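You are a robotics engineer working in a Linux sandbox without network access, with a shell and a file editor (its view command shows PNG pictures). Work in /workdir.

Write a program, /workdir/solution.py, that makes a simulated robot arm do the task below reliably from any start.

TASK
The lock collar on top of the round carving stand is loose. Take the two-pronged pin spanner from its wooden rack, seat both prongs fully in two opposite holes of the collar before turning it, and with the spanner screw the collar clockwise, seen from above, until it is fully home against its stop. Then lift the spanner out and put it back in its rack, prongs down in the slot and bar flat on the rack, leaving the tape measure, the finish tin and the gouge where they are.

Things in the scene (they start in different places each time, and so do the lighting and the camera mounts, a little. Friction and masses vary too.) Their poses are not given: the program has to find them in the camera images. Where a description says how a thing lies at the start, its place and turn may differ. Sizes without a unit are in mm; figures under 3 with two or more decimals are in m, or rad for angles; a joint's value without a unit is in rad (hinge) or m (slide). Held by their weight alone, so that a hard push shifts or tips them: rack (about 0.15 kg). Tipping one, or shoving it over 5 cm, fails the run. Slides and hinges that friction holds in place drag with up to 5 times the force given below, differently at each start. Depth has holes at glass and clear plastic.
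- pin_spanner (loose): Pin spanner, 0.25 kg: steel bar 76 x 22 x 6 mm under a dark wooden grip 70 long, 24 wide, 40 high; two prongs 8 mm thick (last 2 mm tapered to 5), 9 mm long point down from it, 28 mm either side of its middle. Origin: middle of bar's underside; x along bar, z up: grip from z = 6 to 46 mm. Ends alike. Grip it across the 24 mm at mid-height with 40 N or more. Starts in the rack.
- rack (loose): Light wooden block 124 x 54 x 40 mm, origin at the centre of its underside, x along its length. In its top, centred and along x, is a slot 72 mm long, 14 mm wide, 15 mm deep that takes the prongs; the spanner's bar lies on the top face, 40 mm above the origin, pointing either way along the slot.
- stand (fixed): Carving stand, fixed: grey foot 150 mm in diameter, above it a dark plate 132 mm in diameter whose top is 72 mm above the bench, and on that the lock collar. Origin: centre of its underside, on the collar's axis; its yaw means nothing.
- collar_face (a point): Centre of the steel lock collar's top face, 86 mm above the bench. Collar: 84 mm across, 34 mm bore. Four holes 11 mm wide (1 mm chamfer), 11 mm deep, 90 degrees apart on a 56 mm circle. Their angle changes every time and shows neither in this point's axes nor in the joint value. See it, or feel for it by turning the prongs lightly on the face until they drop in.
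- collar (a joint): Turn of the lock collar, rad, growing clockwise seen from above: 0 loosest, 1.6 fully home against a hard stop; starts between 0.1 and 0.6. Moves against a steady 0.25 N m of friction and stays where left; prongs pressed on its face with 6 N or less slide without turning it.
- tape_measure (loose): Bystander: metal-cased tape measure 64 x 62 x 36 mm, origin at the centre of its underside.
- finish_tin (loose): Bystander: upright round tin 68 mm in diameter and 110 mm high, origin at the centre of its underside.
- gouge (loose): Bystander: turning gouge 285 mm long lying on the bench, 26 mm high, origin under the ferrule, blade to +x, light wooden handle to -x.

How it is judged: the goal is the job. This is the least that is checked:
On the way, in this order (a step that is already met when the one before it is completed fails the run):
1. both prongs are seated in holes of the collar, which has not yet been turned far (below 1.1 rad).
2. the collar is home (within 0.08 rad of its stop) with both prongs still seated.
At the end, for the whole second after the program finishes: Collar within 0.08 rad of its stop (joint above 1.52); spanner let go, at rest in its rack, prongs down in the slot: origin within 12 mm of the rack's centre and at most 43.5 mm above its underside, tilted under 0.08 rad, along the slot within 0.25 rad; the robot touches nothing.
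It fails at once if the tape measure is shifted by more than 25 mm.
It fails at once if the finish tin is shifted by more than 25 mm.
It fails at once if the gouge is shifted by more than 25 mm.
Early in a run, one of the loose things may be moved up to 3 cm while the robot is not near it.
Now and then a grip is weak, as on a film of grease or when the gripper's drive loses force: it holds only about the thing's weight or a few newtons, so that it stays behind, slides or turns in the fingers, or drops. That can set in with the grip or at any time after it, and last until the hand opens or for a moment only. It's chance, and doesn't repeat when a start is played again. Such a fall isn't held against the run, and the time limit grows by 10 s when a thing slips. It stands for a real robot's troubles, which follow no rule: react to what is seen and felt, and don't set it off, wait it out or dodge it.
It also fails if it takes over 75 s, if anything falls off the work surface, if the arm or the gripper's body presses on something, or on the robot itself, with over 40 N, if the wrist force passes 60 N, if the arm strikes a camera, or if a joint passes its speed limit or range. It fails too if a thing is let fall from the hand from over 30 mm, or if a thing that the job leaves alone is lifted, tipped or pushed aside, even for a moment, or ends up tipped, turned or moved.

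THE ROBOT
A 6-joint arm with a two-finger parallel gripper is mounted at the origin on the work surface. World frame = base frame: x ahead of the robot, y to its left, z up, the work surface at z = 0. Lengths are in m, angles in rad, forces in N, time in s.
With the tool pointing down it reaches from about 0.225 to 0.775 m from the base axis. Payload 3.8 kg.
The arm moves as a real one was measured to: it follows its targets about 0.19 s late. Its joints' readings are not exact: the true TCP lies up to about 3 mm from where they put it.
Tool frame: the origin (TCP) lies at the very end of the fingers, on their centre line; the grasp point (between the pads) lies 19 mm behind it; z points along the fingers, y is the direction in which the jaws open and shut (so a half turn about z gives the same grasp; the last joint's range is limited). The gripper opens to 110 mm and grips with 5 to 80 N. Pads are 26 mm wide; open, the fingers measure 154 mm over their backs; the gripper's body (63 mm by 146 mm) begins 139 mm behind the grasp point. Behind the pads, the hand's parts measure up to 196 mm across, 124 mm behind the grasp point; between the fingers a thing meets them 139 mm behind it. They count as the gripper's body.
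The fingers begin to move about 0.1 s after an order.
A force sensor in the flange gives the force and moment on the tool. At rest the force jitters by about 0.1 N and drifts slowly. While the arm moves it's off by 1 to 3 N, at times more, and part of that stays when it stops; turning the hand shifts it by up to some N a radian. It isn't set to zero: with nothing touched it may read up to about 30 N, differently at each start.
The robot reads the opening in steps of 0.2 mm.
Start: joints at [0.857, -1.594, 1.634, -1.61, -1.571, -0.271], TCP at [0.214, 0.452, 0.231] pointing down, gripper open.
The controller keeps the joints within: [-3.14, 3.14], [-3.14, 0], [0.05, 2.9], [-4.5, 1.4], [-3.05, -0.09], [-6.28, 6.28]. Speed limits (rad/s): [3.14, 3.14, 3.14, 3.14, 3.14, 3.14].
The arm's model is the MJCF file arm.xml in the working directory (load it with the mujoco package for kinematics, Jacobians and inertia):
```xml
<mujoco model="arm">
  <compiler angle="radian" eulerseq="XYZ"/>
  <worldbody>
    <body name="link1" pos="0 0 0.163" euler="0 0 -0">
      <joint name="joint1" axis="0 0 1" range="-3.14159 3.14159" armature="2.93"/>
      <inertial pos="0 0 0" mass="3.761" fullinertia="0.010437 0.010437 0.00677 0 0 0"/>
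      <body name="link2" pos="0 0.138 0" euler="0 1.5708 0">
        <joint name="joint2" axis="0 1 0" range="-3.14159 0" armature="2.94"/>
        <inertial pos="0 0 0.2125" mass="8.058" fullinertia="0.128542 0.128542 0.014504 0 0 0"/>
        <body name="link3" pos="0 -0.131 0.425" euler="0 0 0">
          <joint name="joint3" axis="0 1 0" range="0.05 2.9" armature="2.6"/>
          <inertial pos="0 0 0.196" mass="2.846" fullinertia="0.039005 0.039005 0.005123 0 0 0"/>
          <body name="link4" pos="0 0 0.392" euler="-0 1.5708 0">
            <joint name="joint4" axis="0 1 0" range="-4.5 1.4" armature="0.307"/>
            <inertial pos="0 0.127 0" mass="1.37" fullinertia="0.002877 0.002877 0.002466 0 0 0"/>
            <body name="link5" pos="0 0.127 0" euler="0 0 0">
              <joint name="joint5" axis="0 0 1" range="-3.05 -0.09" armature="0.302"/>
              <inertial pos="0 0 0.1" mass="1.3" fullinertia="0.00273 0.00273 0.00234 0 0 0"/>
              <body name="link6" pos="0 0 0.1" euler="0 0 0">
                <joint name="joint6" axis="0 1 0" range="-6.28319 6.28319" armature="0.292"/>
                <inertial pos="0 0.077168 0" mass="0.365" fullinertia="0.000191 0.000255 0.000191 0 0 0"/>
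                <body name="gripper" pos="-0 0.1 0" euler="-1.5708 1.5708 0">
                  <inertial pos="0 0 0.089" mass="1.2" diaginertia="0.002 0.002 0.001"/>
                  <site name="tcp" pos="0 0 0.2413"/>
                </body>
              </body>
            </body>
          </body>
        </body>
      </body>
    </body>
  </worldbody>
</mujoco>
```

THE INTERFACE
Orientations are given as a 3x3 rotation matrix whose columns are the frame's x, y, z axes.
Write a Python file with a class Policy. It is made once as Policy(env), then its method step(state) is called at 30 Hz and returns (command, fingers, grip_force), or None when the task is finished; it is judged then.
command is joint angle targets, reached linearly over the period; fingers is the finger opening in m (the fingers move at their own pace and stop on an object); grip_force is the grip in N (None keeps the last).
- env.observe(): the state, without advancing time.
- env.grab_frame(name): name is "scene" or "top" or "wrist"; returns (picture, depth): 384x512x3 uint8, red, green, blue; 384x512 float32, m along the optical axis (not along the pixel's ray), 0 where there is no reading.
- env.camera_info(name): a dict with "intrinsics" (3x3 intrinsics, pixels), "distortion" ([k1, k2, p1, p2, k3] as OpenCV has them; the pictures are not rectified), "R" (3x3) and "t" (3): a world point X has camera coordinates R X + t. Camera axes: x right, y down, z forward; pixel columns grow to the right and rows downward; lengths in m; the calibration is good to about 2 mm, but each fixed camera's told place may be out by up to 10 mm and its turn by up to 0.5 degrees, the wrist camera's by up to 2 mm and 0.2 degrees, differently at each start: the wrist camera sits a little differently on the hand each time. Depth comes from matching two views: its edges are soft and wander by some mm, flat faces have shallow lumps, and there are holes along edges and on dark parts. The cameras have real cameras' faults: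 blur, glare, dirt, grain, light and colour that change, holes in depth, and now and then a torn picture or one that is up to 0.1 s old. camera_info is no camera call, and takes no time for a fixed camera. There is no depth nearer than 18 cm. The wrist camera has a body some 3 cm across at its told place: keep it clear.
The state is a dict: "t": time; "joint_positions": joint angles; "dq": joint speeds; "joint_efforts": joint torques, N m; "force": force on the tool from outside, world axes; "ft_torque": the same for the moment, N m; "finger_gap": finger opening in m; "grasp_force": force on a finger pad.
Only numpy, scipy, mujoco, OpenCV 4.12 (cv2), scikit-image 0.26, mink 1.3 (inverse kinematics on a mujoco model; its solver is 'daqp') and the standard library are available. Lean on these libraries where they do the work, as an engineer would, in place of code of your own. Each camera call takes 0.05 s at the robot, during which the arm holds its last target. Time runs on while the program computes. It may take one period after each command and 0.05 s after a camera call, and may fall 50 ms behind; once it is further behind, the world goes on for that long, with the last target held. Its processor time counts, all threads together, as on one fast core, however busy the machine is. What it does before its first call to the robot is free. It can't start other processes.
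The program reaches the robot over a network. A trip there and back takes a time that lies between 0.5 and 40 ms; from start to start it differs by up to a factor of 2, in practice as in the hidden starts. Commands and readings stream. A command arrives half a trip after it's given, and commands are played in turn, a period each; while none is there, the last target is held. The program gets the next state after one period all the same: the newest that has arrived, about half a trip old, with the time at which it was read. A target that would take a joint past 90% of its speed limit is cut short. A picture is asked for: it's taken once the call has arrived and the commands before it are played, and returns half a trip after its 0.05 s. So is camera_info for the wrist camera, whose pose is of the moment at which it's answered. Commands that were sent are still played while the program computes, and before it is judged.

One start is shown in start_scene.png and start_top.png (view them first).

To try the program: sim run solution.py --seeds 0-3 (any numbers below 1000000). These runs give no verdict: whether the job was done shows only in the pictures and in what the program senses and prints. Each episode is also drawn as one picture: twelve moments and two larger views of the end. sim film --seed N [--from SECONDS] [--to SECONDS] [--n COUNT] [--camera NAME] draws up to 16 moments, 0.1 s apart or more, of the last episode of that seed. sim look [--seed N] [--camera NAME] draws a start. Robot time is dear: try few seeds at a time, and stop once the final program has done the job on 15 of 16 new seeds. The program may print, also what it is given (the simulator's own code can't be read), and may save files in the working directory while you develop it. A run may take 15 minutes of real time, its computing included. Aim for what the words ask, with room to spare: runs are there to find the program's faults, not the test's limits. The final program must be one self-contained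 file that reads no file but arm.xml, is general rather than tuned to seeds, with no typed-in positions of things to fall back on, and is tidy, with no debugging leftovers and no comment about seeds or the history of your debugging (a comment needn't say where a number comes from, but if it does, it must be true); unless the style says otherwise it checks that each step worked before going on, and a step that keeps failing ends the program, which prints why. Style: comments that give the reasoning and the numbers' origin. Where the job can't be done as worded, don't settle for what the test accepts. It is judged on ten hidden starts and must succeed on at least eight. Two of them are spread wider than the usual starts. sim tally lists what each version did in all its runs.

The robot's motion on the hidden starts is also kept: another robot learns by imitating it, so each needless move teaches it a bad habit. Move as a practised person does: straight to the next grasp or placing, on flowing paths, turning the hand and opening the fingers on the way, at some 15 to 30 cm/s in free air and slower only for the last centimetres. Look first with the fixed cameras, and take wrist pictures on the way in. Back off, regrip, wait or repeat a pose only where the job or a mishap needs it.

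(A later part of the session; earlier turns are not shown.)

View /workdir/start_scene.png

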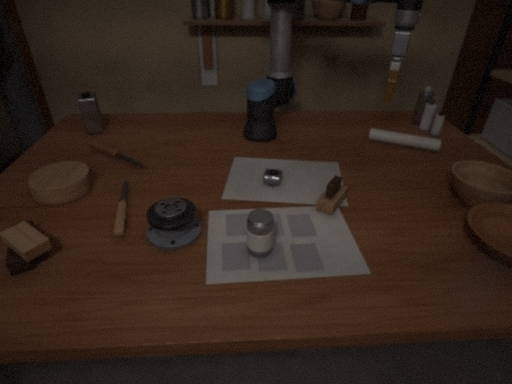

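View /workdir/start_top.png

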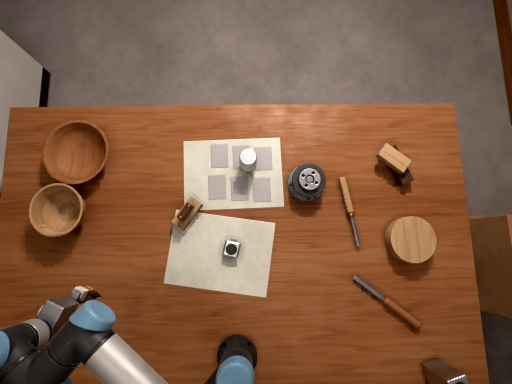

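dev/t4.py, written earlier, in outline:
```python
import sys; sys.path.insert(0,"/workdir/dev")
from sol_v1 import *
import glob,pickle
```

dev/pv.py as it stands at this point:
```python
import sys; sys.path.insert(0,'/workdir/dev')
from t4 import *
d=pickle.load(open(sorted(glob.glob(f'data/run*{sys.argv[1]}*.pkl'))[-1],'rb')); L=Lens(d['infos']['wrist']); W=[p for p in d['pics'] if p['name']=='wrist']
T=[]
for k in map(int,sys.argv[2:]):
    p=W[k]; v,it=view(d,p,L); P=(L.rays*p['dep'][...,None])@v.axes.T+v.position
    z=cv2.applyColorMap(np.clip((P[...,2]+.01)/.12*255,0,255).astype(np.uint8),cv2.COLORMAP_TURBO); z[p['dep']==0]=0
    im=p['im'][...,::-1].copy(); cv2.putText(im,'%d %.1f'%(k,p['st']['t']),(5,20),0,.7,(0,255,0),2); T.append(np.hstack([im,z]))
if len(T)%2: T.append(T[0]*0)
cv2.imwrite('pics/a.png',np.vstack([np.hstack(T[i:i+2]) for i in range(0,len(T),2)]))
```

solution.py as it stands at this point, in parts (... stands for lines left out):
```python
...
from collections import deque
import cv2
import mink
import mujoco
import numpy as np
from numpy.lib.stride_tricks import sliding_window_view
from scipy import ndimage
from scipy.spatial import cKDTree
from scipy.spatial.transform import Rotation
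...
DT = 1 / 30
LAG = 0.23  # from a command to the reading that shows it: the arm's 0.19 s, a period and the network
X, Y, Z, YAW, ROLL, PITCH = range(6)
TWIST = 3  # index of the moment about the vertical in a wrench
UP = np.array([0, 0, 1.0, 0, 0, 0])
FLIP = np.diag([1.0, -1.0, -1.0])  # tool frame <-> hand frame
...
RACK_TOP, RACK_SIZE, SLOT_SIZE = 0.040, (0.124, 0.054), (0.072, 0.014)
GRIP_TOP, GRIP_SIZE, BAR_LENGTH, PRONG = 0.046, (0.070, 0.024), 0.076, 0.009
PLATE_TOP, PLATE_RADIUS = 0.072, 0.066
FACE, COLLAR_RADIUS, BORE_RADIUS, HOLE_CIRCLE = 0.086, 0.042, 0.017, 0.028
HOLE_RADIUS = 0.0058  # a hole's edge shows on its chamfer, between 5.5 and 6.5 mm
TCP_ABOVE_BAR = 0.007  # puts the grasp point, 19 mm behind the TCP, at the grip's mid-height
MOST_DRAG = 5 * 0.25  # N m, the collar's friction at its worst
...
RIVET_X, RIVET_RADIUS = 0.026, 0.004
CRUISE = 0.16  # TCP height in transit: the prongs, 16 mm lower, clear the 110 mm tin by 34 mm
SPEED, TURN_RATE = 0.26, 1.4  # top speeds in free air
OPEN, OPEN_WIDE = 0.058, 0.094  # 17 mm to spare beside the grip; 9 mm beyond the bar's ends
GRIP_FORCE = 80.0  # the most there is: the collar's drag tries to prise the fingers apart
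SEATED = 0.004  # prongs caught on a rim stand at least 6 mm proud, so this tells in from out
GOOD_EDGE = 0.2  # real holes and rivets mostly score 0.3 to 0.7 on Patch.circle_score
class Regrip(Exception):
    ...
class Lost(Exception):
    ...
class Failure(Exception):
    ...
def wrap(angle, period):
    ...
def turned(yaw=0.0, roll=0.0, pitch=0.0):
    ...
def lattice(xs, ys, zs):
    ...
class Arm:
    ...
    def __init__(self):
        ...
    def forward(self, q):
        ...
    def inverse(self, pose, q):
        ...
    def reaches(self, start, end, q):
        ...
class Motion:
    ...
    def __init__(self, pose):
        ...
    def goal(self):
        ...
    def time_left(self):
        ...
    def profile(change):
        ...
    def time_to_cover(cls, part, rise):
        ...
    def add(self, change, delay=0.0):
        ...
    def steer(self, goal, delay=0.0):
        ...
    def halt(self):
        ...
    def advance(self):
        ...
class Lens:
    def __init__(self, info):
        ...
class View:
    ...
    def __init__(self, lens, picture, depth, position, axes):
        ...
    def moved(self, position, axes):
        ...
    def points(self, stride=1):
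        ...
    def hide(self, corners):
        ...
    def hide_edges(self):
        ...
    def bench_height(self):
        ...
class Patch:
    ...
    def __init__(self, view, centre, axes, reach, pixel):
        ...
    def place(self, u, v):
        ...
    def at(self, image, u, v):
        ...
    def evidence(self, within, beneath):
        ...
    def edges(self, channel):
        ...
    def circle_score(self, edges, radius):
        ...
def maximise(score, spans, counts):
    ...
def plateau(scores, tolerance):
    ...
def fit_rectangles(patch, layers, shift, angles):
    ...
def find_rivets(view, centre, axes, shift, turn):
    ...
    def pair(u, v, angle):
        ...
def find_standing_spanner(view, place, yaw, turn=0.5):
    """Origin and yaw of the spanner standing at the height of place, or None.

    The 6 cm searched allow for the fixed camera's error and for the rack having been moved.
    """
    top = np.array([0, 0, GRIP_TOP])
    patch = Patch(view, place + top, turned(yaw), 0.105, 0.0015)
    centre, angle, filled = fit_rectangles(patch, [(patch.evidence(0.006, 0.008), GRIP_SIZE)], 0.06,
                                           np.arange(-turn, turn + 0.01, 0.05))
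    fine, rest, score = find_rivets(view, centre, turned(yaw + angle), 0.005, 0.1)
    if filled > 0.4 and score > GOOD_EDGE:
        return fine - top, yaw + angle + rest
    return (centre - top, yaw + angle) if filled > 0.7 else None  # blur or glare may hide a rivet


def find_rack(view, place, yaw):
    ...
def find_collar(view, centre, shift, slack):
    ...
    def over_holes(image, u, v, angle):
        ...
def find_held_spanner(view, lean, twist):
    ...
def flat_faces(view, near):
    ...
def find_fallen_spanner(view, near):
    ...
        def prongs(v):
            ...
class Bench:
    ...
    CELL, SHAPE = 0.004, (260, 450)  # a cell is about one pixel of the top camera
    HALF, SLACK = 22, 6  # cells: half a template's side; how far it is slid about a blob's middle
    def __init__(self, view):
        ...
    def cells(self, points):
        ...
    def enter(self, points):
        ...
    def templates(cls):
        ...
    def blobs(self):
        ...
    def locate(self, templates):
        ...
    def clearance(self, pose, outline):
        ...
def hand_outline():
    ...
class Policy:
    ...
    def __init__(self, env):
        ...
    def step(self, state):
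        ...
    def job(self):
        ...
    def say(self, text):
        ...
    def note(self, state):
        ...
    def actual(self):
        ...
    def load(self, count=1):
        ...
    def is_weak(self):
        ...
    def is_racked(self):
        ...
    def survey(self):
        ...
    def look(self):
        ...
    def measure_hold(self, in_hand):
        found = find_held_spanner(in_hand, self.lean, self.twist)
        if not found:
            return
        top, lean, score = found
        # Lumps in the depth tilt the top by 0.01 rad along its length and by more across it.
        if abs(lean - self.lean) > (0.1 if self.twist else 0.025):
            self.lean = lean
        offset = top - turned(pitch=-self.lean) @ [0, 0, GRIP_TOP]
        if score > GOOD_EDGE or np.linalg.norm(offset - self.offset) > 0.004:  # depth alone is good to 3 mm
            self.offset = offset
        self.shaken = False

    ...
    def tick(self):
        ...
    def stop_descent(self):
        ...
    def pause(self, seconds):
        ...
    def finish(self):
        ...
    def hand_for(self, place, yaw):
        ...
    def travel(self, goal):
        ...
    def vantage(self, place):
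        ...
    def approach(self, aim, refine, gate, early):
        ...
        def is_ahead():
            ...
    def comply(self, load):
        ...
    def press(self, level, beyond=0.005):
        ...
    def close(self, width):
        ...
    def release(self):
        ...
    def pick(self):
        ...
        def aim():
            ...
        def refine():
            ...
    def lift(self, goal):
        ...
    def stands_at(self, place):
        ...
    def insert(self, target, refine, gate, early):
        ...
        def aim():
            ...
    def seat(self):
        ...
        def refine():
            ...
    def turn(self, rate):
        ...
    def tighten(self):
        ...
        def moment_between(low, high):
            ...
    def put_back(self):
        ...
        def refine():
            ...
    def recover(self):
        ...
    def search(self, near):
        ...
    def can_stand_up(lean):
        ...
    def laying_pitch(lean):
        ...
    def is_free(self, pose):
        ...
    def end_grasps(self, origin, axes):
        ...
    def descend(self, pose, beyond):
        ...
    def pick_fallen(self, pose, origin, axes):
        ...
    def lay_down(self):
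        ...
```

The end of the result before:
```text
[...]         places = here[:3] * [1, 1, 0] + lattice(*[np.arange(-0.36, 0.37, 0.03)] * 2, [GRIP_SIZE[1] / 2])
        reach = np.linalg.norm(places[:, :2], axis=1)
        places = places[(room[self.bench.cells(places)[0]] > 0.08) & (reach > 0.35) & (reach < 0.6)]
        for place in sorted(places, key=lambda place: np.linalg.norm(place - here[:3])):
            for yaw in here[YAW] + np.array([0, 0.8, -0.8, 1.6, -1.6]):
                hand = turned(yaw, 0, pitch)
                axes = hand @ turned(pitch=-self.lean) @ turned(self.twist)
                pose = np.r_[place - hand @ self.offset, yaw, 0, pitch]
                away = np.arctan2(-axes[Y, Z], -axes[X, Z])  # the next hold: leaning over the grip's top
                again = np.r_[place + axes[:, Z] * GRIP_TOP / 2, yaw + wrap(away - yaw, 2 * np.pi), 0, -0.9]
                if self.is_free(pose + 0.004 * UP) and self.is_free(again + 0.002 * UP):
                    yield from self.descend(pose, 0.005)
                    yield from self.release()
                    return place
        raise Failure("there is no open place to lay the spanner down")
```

```bash
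cd /workdir; python - <<'E'
s=open('solution.py').read()
def rep(a,b):
    global s
    assert s.count(a)==1,(s.count(a),a); s=s.replace(a,b)
rep("""    fine, rest, score = find_rivets(view, centre, turned(yaw + angle), 0.005, 0.1)
""","""    u, v, _ = ((centre + lattice(np.linspace(-0.028, 0.028, 15), [0], [0]) @ turned(yaw + angle).T
                - patch.centre) @ patch.axes).T
    if patch.at((patch.height > 0.004).astype(float), u, v).mean() > 0.3:  # a prong is out: half of it stands proud
        return None
    fine, rest, score = find_rivets(view, centre, turned(yaw + angle), 0.005, 0.1)
""")
rep("# depth alone is good to 3 mm","# depth edges wander by some mm")
open('solution.py','w').write(s)
E
grep -E "^(def|class) " solution.py | tr '\n' ' '; awk 'length>120{print FNR}' solution.py
cat > dev/t7.py <<'E'
import sys; sys.path.insert(0,'/workdir/dev'); sys.path.insert(0,'/workdir')
import t4, solution as s, glob,pickle,numpy as np
out=[]
for f in sorted(glob.glob('data/run_2204*')+glob.glob('data/run_2205*')+glob.glob('data/run_2206*')):
    d=pickle.load(open(f,'rb')); L=s.Lens(d['infos']['wrist']); W=[p for p in d['pics'] if p['name']=='wrist']
    pose=d['log'][-1][2]
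    for k in (1,-1):
        v,_=t4.view(d,W[k],L); v.position[2]-=v.bench_height(); v=s.View(L,v.picture,v.depth,v.position,v.axes)
        out.append([s.find_standing_spanner(v,np.array([*pose[:2],z]),pose[3]) is not None for z in (.04,.0345)])
print(np.sum(out,0),len(out))
E
OMP_NUM_THREADS=1 python dev/t7.py && sim run solution.py --seeds 100-107 2>&1 | grep -v printed
```

```text
class Regrip(Exception): class Lost(Exception): class Failure(Exception): def wrap(angle, period): def turned(yaw=0.0, roll=0.0, pitch=0.0): def lattice(xs, ys, zs): class Arm: class Motion: class Lens: class View: class Patch: def maximise(score, spans, counts): def plateau(scores, tolerance): def fit_rectangles(patch, layers, shift, angles): def find_rivets(view, centre, axes, shift, turn): def find_standing_spanner(view, place, yaw, turn=0.5): def find_rack(view, place, yaw): def find_collar(view, centre, shift, slack): def find_held_spanner(view, lean, twist): def flat_faces(view, near): def find_fallen_spanner(view, near): class Bench: def hand_outline(): class Policy: [36  0] 36
seed 100: ran (19.05 s)
  peaks (forces smoothed over 0.04 s; joint_speed as a share of its limit): {'wrist_N': 9.78, 'joint_speed': 0.29}
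     12.4 s: the collar is home after 1.29 rad of the hand, with 2.0 N m
     17.7 s: done: the collar is home and the spanner is in its rack
seed 101: ran (17.47 s, 0.06 s of it while the program computed)
  peaks (forces smoothed over 0.04 s; joint_speed as a share of its limit): {'wrist_N': 8.48, 'joint_speed': 0.4}
     11.1 s: the collar is home after 1.55 rad of the hand, with 1.2 N m
     16.2 s: done: the collar is home and the spanner is in its rack
seed 102: ran (16.87 s)
  peaks (forces smoothed over 0.04 s; joint_speed as a share of its limit): {'wrist_N': 9.85, 'joint_speed': 0.28}
     10.9 s: the collar is home after 1.32 rad of the hand, with 2.2 N m
     15.6 s: done: the collar is home and the spanner is in its rack
seed 103: ran (16.22 s, 0.05 s of it while the program computed)
  peaks (forces smoothed over 0.04 s; joint_speed as a share of its limit): {'wrist_N': 9.22, 'joint_speed': 0.36}
      9.9 s: the collar is home after 1.14 rad of the hand, with 2.6 N m
     14.9 s: done: the collar is home and the spanner is in its rack
seed 104: ran (17.29 s)
  peaks (forces smoothed over 0.04 s; joint_speed as a share of its limit): {'wrist_N': 6.95, 'joint_speed': 0.4}
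     11.2 s: the collar is home after 1.23 rad of the hand, with 1.3 N m
     16.0 s: done: the collar is home and the spanner is in its rack
seed 105: ran (21.4 s, 0.07 s of it while the program computed)
  peaks (forces smoothed over 0.04 s; joint_speed as a share of its limit): {'wrist_N': 17.71, 'joint_speed': 0.28}
      6.8 s: the grip went weak on lifting; taking a new hold
     15.0 s: the collar is home after 1.47 rad of the hand, with 1.4 N m
     20.1 s: done: the collar is home and the spanner is in its rack
seed 106: ran (17.25 s, 0.06 s of it while the program computed)
  peaks (forces smoothed over 0.04 s; joint_speed as a share of its limit): {'wrist_N': 8.49, 'joint_speed': 0.39}
     10.9 s: the collar is home after 1.54 rad of the hand, with 2.3 N m
     15.9 s: done: the collar is home and the spanner is in its rack
seed 107: ran (19.25 s)
  peaks (forces smoothed over 0.04 s; joint_speed as a share of its limit): {'wrist_N': 6.48, 'joint_speed': 0.28}
     12.6 s: the collar is home after 1.55 rad of the hand, with 2.6 N m
     17.9 s: done: the collar is home and the spanner is in its rack
seed 100 drawn, picture: /workdir/pics/film_78_100.png
seed 101 drawn, picture: /workdir/pics/film_78_101.png
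seed 102 drawn, picture: /workdir/pics/film_78_102.png
seed 103 drawn, picture: /workdir/pics/film_78_103.png
seed 104 drawn, picture: /workdir/pics/film_78_104.png
seed 105 drawn, picture: /workdir/pics/film_78_105.png
seed 106 drawn, picture: /workdir/pics/film_78_106.png
seed 107 drawn, picture: /workdir/pics/film_78_107.png
8 run
```

```bash
cd /workdir && sim run solution.py --seeds 108-115 2>&1 | tail -80
```

```text
seed 108: ran (19.87 s, 0.05 s of it while the program computed)
  peaks (forces smoothed over 0.04 s; joint_speed as a share of its limit): {'wrist_N': 6.55, 'joint_speed': 0.28}
  printed:
     12.9 s: the collar is home after 1.51 rad of the hand, with 2.0 N m
     18.6 s: done: the collar is home and the spanner is in its rack
seed 109: ran (17.75 s, 0.07 s of it while the program computed)
  peaks (forces smoothed over 0.04 s; joint_speed as a share of its limit): {'wrist_N': 8.22, 'joint_speed': 0.28}
  printed:
     11.2 s: the collar is home after 1.49 rad of the hand, with 2.2 N m
     16.4 s: done: the collar is home and the spanner is in its rack
seed 110: ran (15.02 s)
  peaks (forces smoothed over 0.04 s; joint_speed as a share of its limit): {'wrist_N': 7.8, 'joint_speed': 0.49}
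  printed:
      9.5 s: the collar is home after 1.26 rad of the hand, with 2.4 N m
     13.7 s: done: the collar is home and the spanner is in its rack
seed 111: ran (16.6 s)
  peaks (forces smoothed over 0.04 s; joint_speed as a share of its limit): {'wrist_N': 11.08, 'joint_speed': 0.53}
  printed:
     10.8 s: the collar is home after 1.39 rad of the hand, with 2.3 N m
     15.3 s: done: the collar is home and the spanner is in its rack
seed 112: ran (16.57 s)
  peaks (forces smoothed over 0.04 s; joint_speed as a share of its limit): {'wrist_N': 7.41, 'joint_speed': 0.28}
  printed:
     10.5 s: the collar is home after 1.18 rad of the hand, with 2.2 N m
     15.3 s: done: the collar is home and the spanner is in its rack
seed 113: ran (16.62 s, 0.06 s of it while the program computed)
  peaks (forces smoothed over 0.04 s; joint_speed as a share of its limit): {'wrist_N': 9.11, 'joint_speed': 0.42}
  printed:
     10.8 s: the collar is home after 1.49 rad of the hand, with 2.2 N m
     15.3 s: done: the collar is home and the spanner is in its rack
seed 114: ran (17.65 s, 0.06 s of it while the program computed)
  peaks (forces smoothed over 0.04 s; joint_speed as a share of its limit): {'wrist_N': 6.99, 'joint_speed': 0.3}
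  printed:
     11.4 s: the collar is home after 1.53 rad of the hand, with 2.1 N m
     16.3 s: done: the collar is home and the spanner is in its rack
seed 115: ran (17.85 s, 0.08 s of it while the program computed)
  peaks (forces smoothed over 0.04 s; joint_speed as a share of its limit): {'wrist_N': 12.69, 'joint_speed': 0.28}
  printed:
     11.4 s: the collar is home after 1.53 rad of the hand, with 2.3 N m
     16.5 s: done: the collar is home and the spanner is in its rack
seed 108 drawn, picture: /workdir/pics/film_86_108.png
seed 109 drawn, picture: /workdir/pics/film_86_109.png
seed 110 drawn, picture: /workdir/pics/film_86_110.png
seed 111 drawn, picture: /workdir/pics/film_86_111.png
seed 112 drawn, picture: /workdir/pics/film_86_112.png
seed 113 drawn, picture: /workdir/pics/film_86_113.png
seed 114 drawn, picture: /workdir/pics/film_86_114.png
seed 115 drawn, picture: /workdir/pics/film_86_115.png
8 run
```

View /workdir/pics/film_86_115.png

View /workdir/pics/film_78_105.png

```bash
cd /workdir && sim tally | tail -40; wc -l solution.py; grep -n -i -E "seed|debug|open\(|imwrite|np\.save|TODO" solution.py
```

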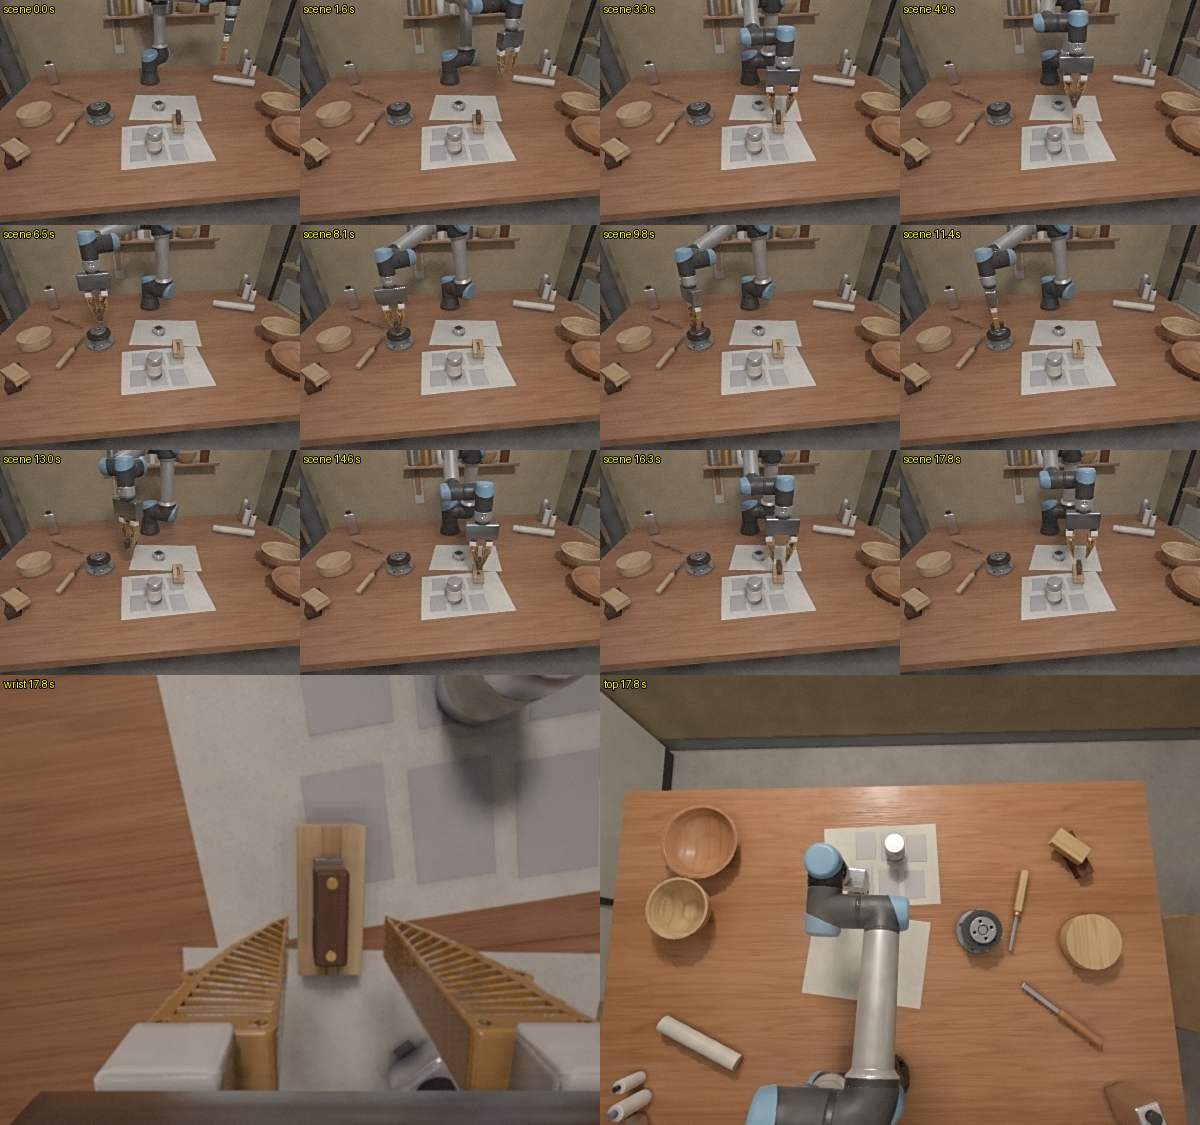

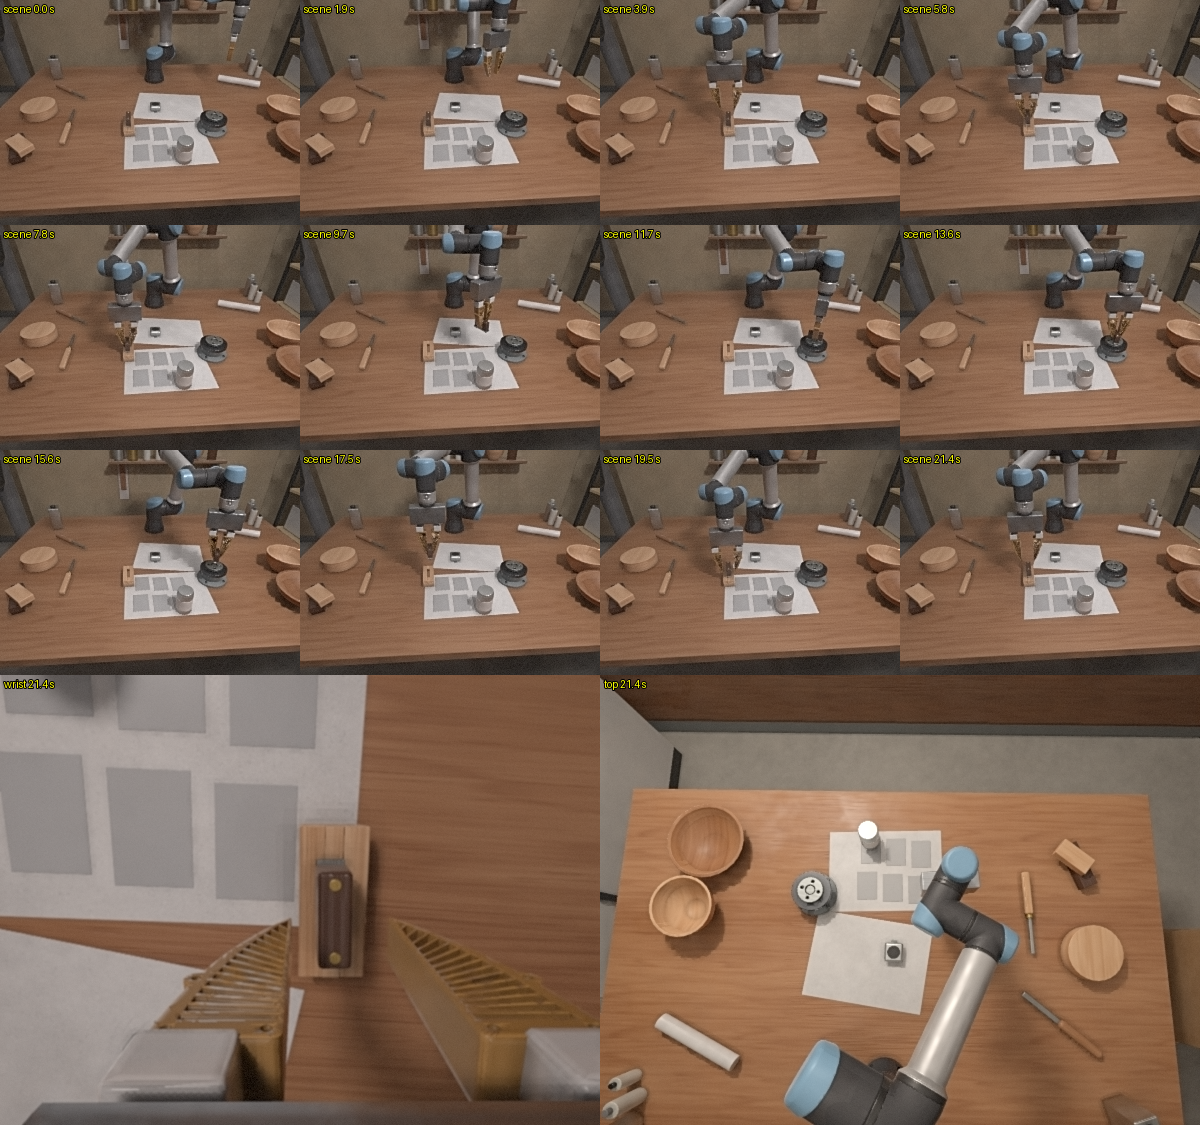

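```text
version 1, dev/grab.py: 8 runs, on seeds 0-7; peak wrist force 0 N, highest fall 0 mm, largest shift of a thing to be left alone 0 mm
version 2, dev/explore.py: 2 runs, on seeds 0-1; peak wrist force 62 N, highest fall 0 mm, largest shift of a thing to be left alone 0 mm
version 3, dev/rec.py: 15 runs, on seeds 0-14; peak wrist force 20 N, highest fall 1 mm, largest shift of a thing to be left alone 0 mm
version 4, dev/inj.py: 1 runs, on seeds 1; peak wrist force 4 N, highest fall 123 mm, largest shift of a thing to be left alone 0 mm
version 5, dev/rec.py: 15 runs, on seeds 5,8,12,40-51; peak wrist force 13 N, highest fall 0 mm, largest shift of a thing to be left alone 0 mm
version 6, dev/inj.py: 20 runs, on seeds 20-33; peak wrist force 52 N, highest fall 123 mm, largest shift of a thing to be left alone 0 mm
version 7, dev/bias.py: 3 runs, on seeds 1-3; peak wrist force 19 N, highest fall 0 mm, largest shift of a thing to be left alone 0 mm
version 8, dev/mid.py: 6 runs, on seeds 60-65; peak wrist force 21 N, highest fall 0 mm, largest shift of a thing to be left alone 0 mm
version 9, solution.py as it stands: 16 runs, on seeds 100-115; peak wrist force 18 N, highest fall 0 mm, largest shift of a thing to be left alone 0 mm
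1228 solution.py
415:    for i, seed in enumerate(points):
418:        tried[tree.query_ball_point(seed, 0.005)] = True
419:        members = np.array(tree.query_ball_point(seed, 0.009))
```

```bash
cd /workdir && python3 -c "
import cv2, glob, numpy as np
fs=sorted(glob.glob('pics/film_78_10[0-7].png'))+sorted(glob.glob('pics/film_86_1*.png'))
t=[]
for f in fs:
    im=cv2.imread(f)[790:1030,210:450].copy()
    im=cv2.resize(im,(300,300),interpolation=cv2.INTER_CUBIC)
    cv2.putText(im,f[-7:-4],(4,18),0,0.6,(0,255,255),2); t.append(im)
print(len(t))
cv2.imwrite('pics/ends.png',np.vstack([np.hstack(t[i:i+4]) for i in range(0,16,4)]))
"; sed -n 405,425p solution.py
```

View /workdir/pics/ends.png

```text
16

def flat_faces(view, near):
    """Centre, axes, length and width of each raised rectangular face that looks up, nearest first."""
    points = view.points(2)
    distance = np.linalg.norm(points[:, :2] - near[:2], axis=1)
    order = np.argsort(distance)
    points = points[order[(distance[order] < 0.25) & (np.abs(points[order, Z] - 0.085) < 0.07)]]
    if not len(points):
        return
    tree, tried = cKDTree(points), np.zeros(len(points), bool)
    for i, seed in enumerate(points):
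        if tried[i]:
            continue
        tried[tree.query_ball_point(seed, 0.005)] = True
        members = np.array(tree.query_ball_point(seed, 0.009))
        for radius in (0.015, 0.025, 0.04, 0.05, 0.05, 0.05):  # grow a plane from each flat spot
            normal = None
            if len(members) < 20:
                break
            centre = points[members].mean(axis=0)
            variances, directions = np.linalg.eigh(np.cov(points[members].T))
```

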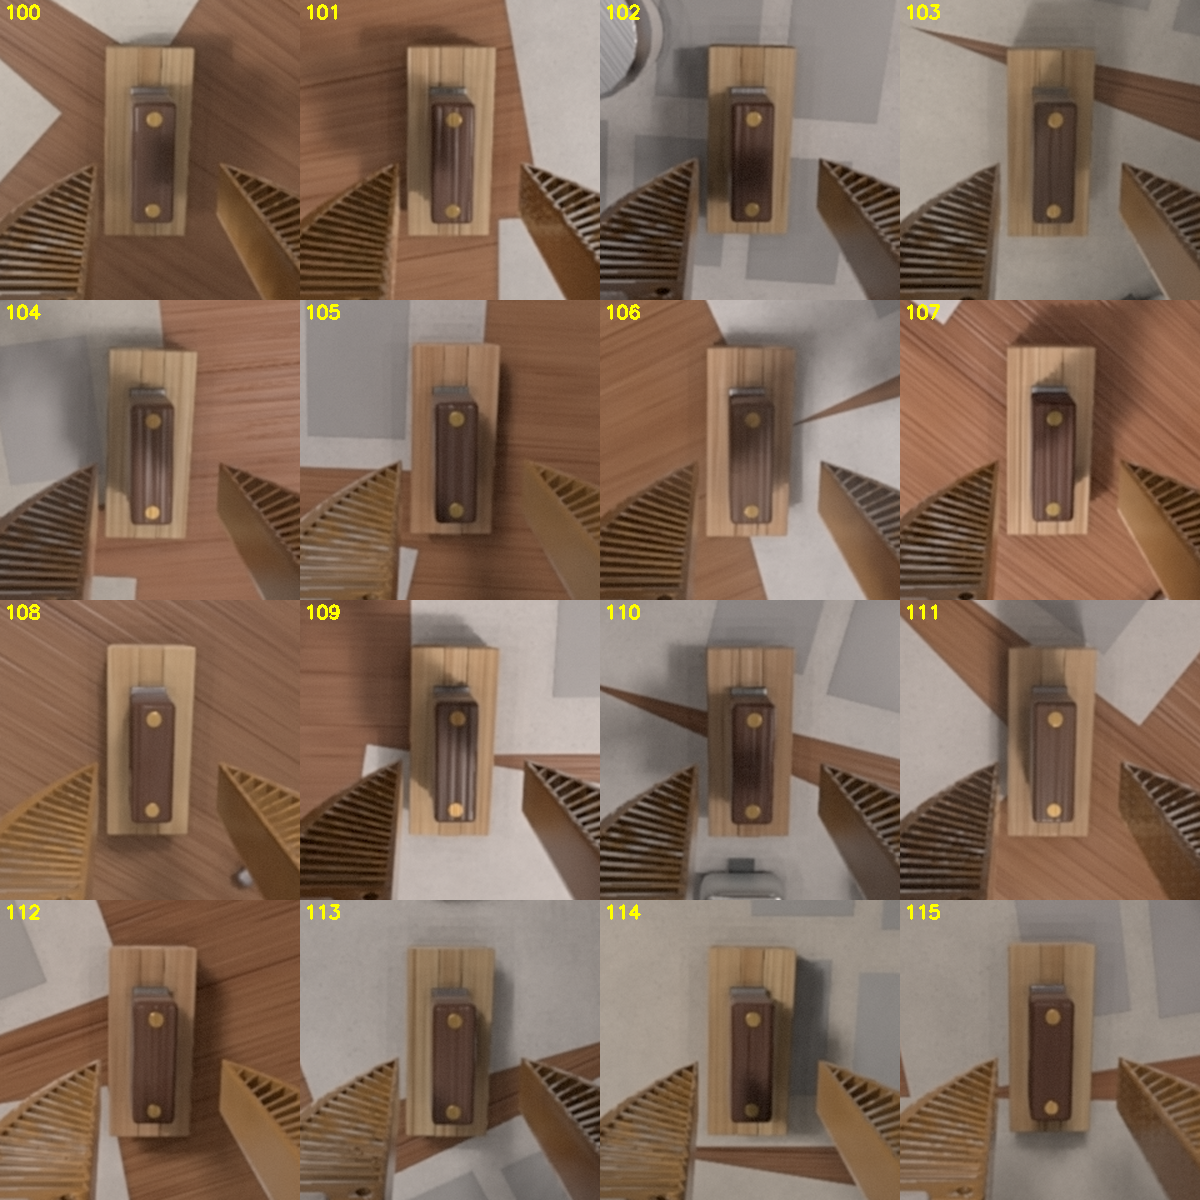

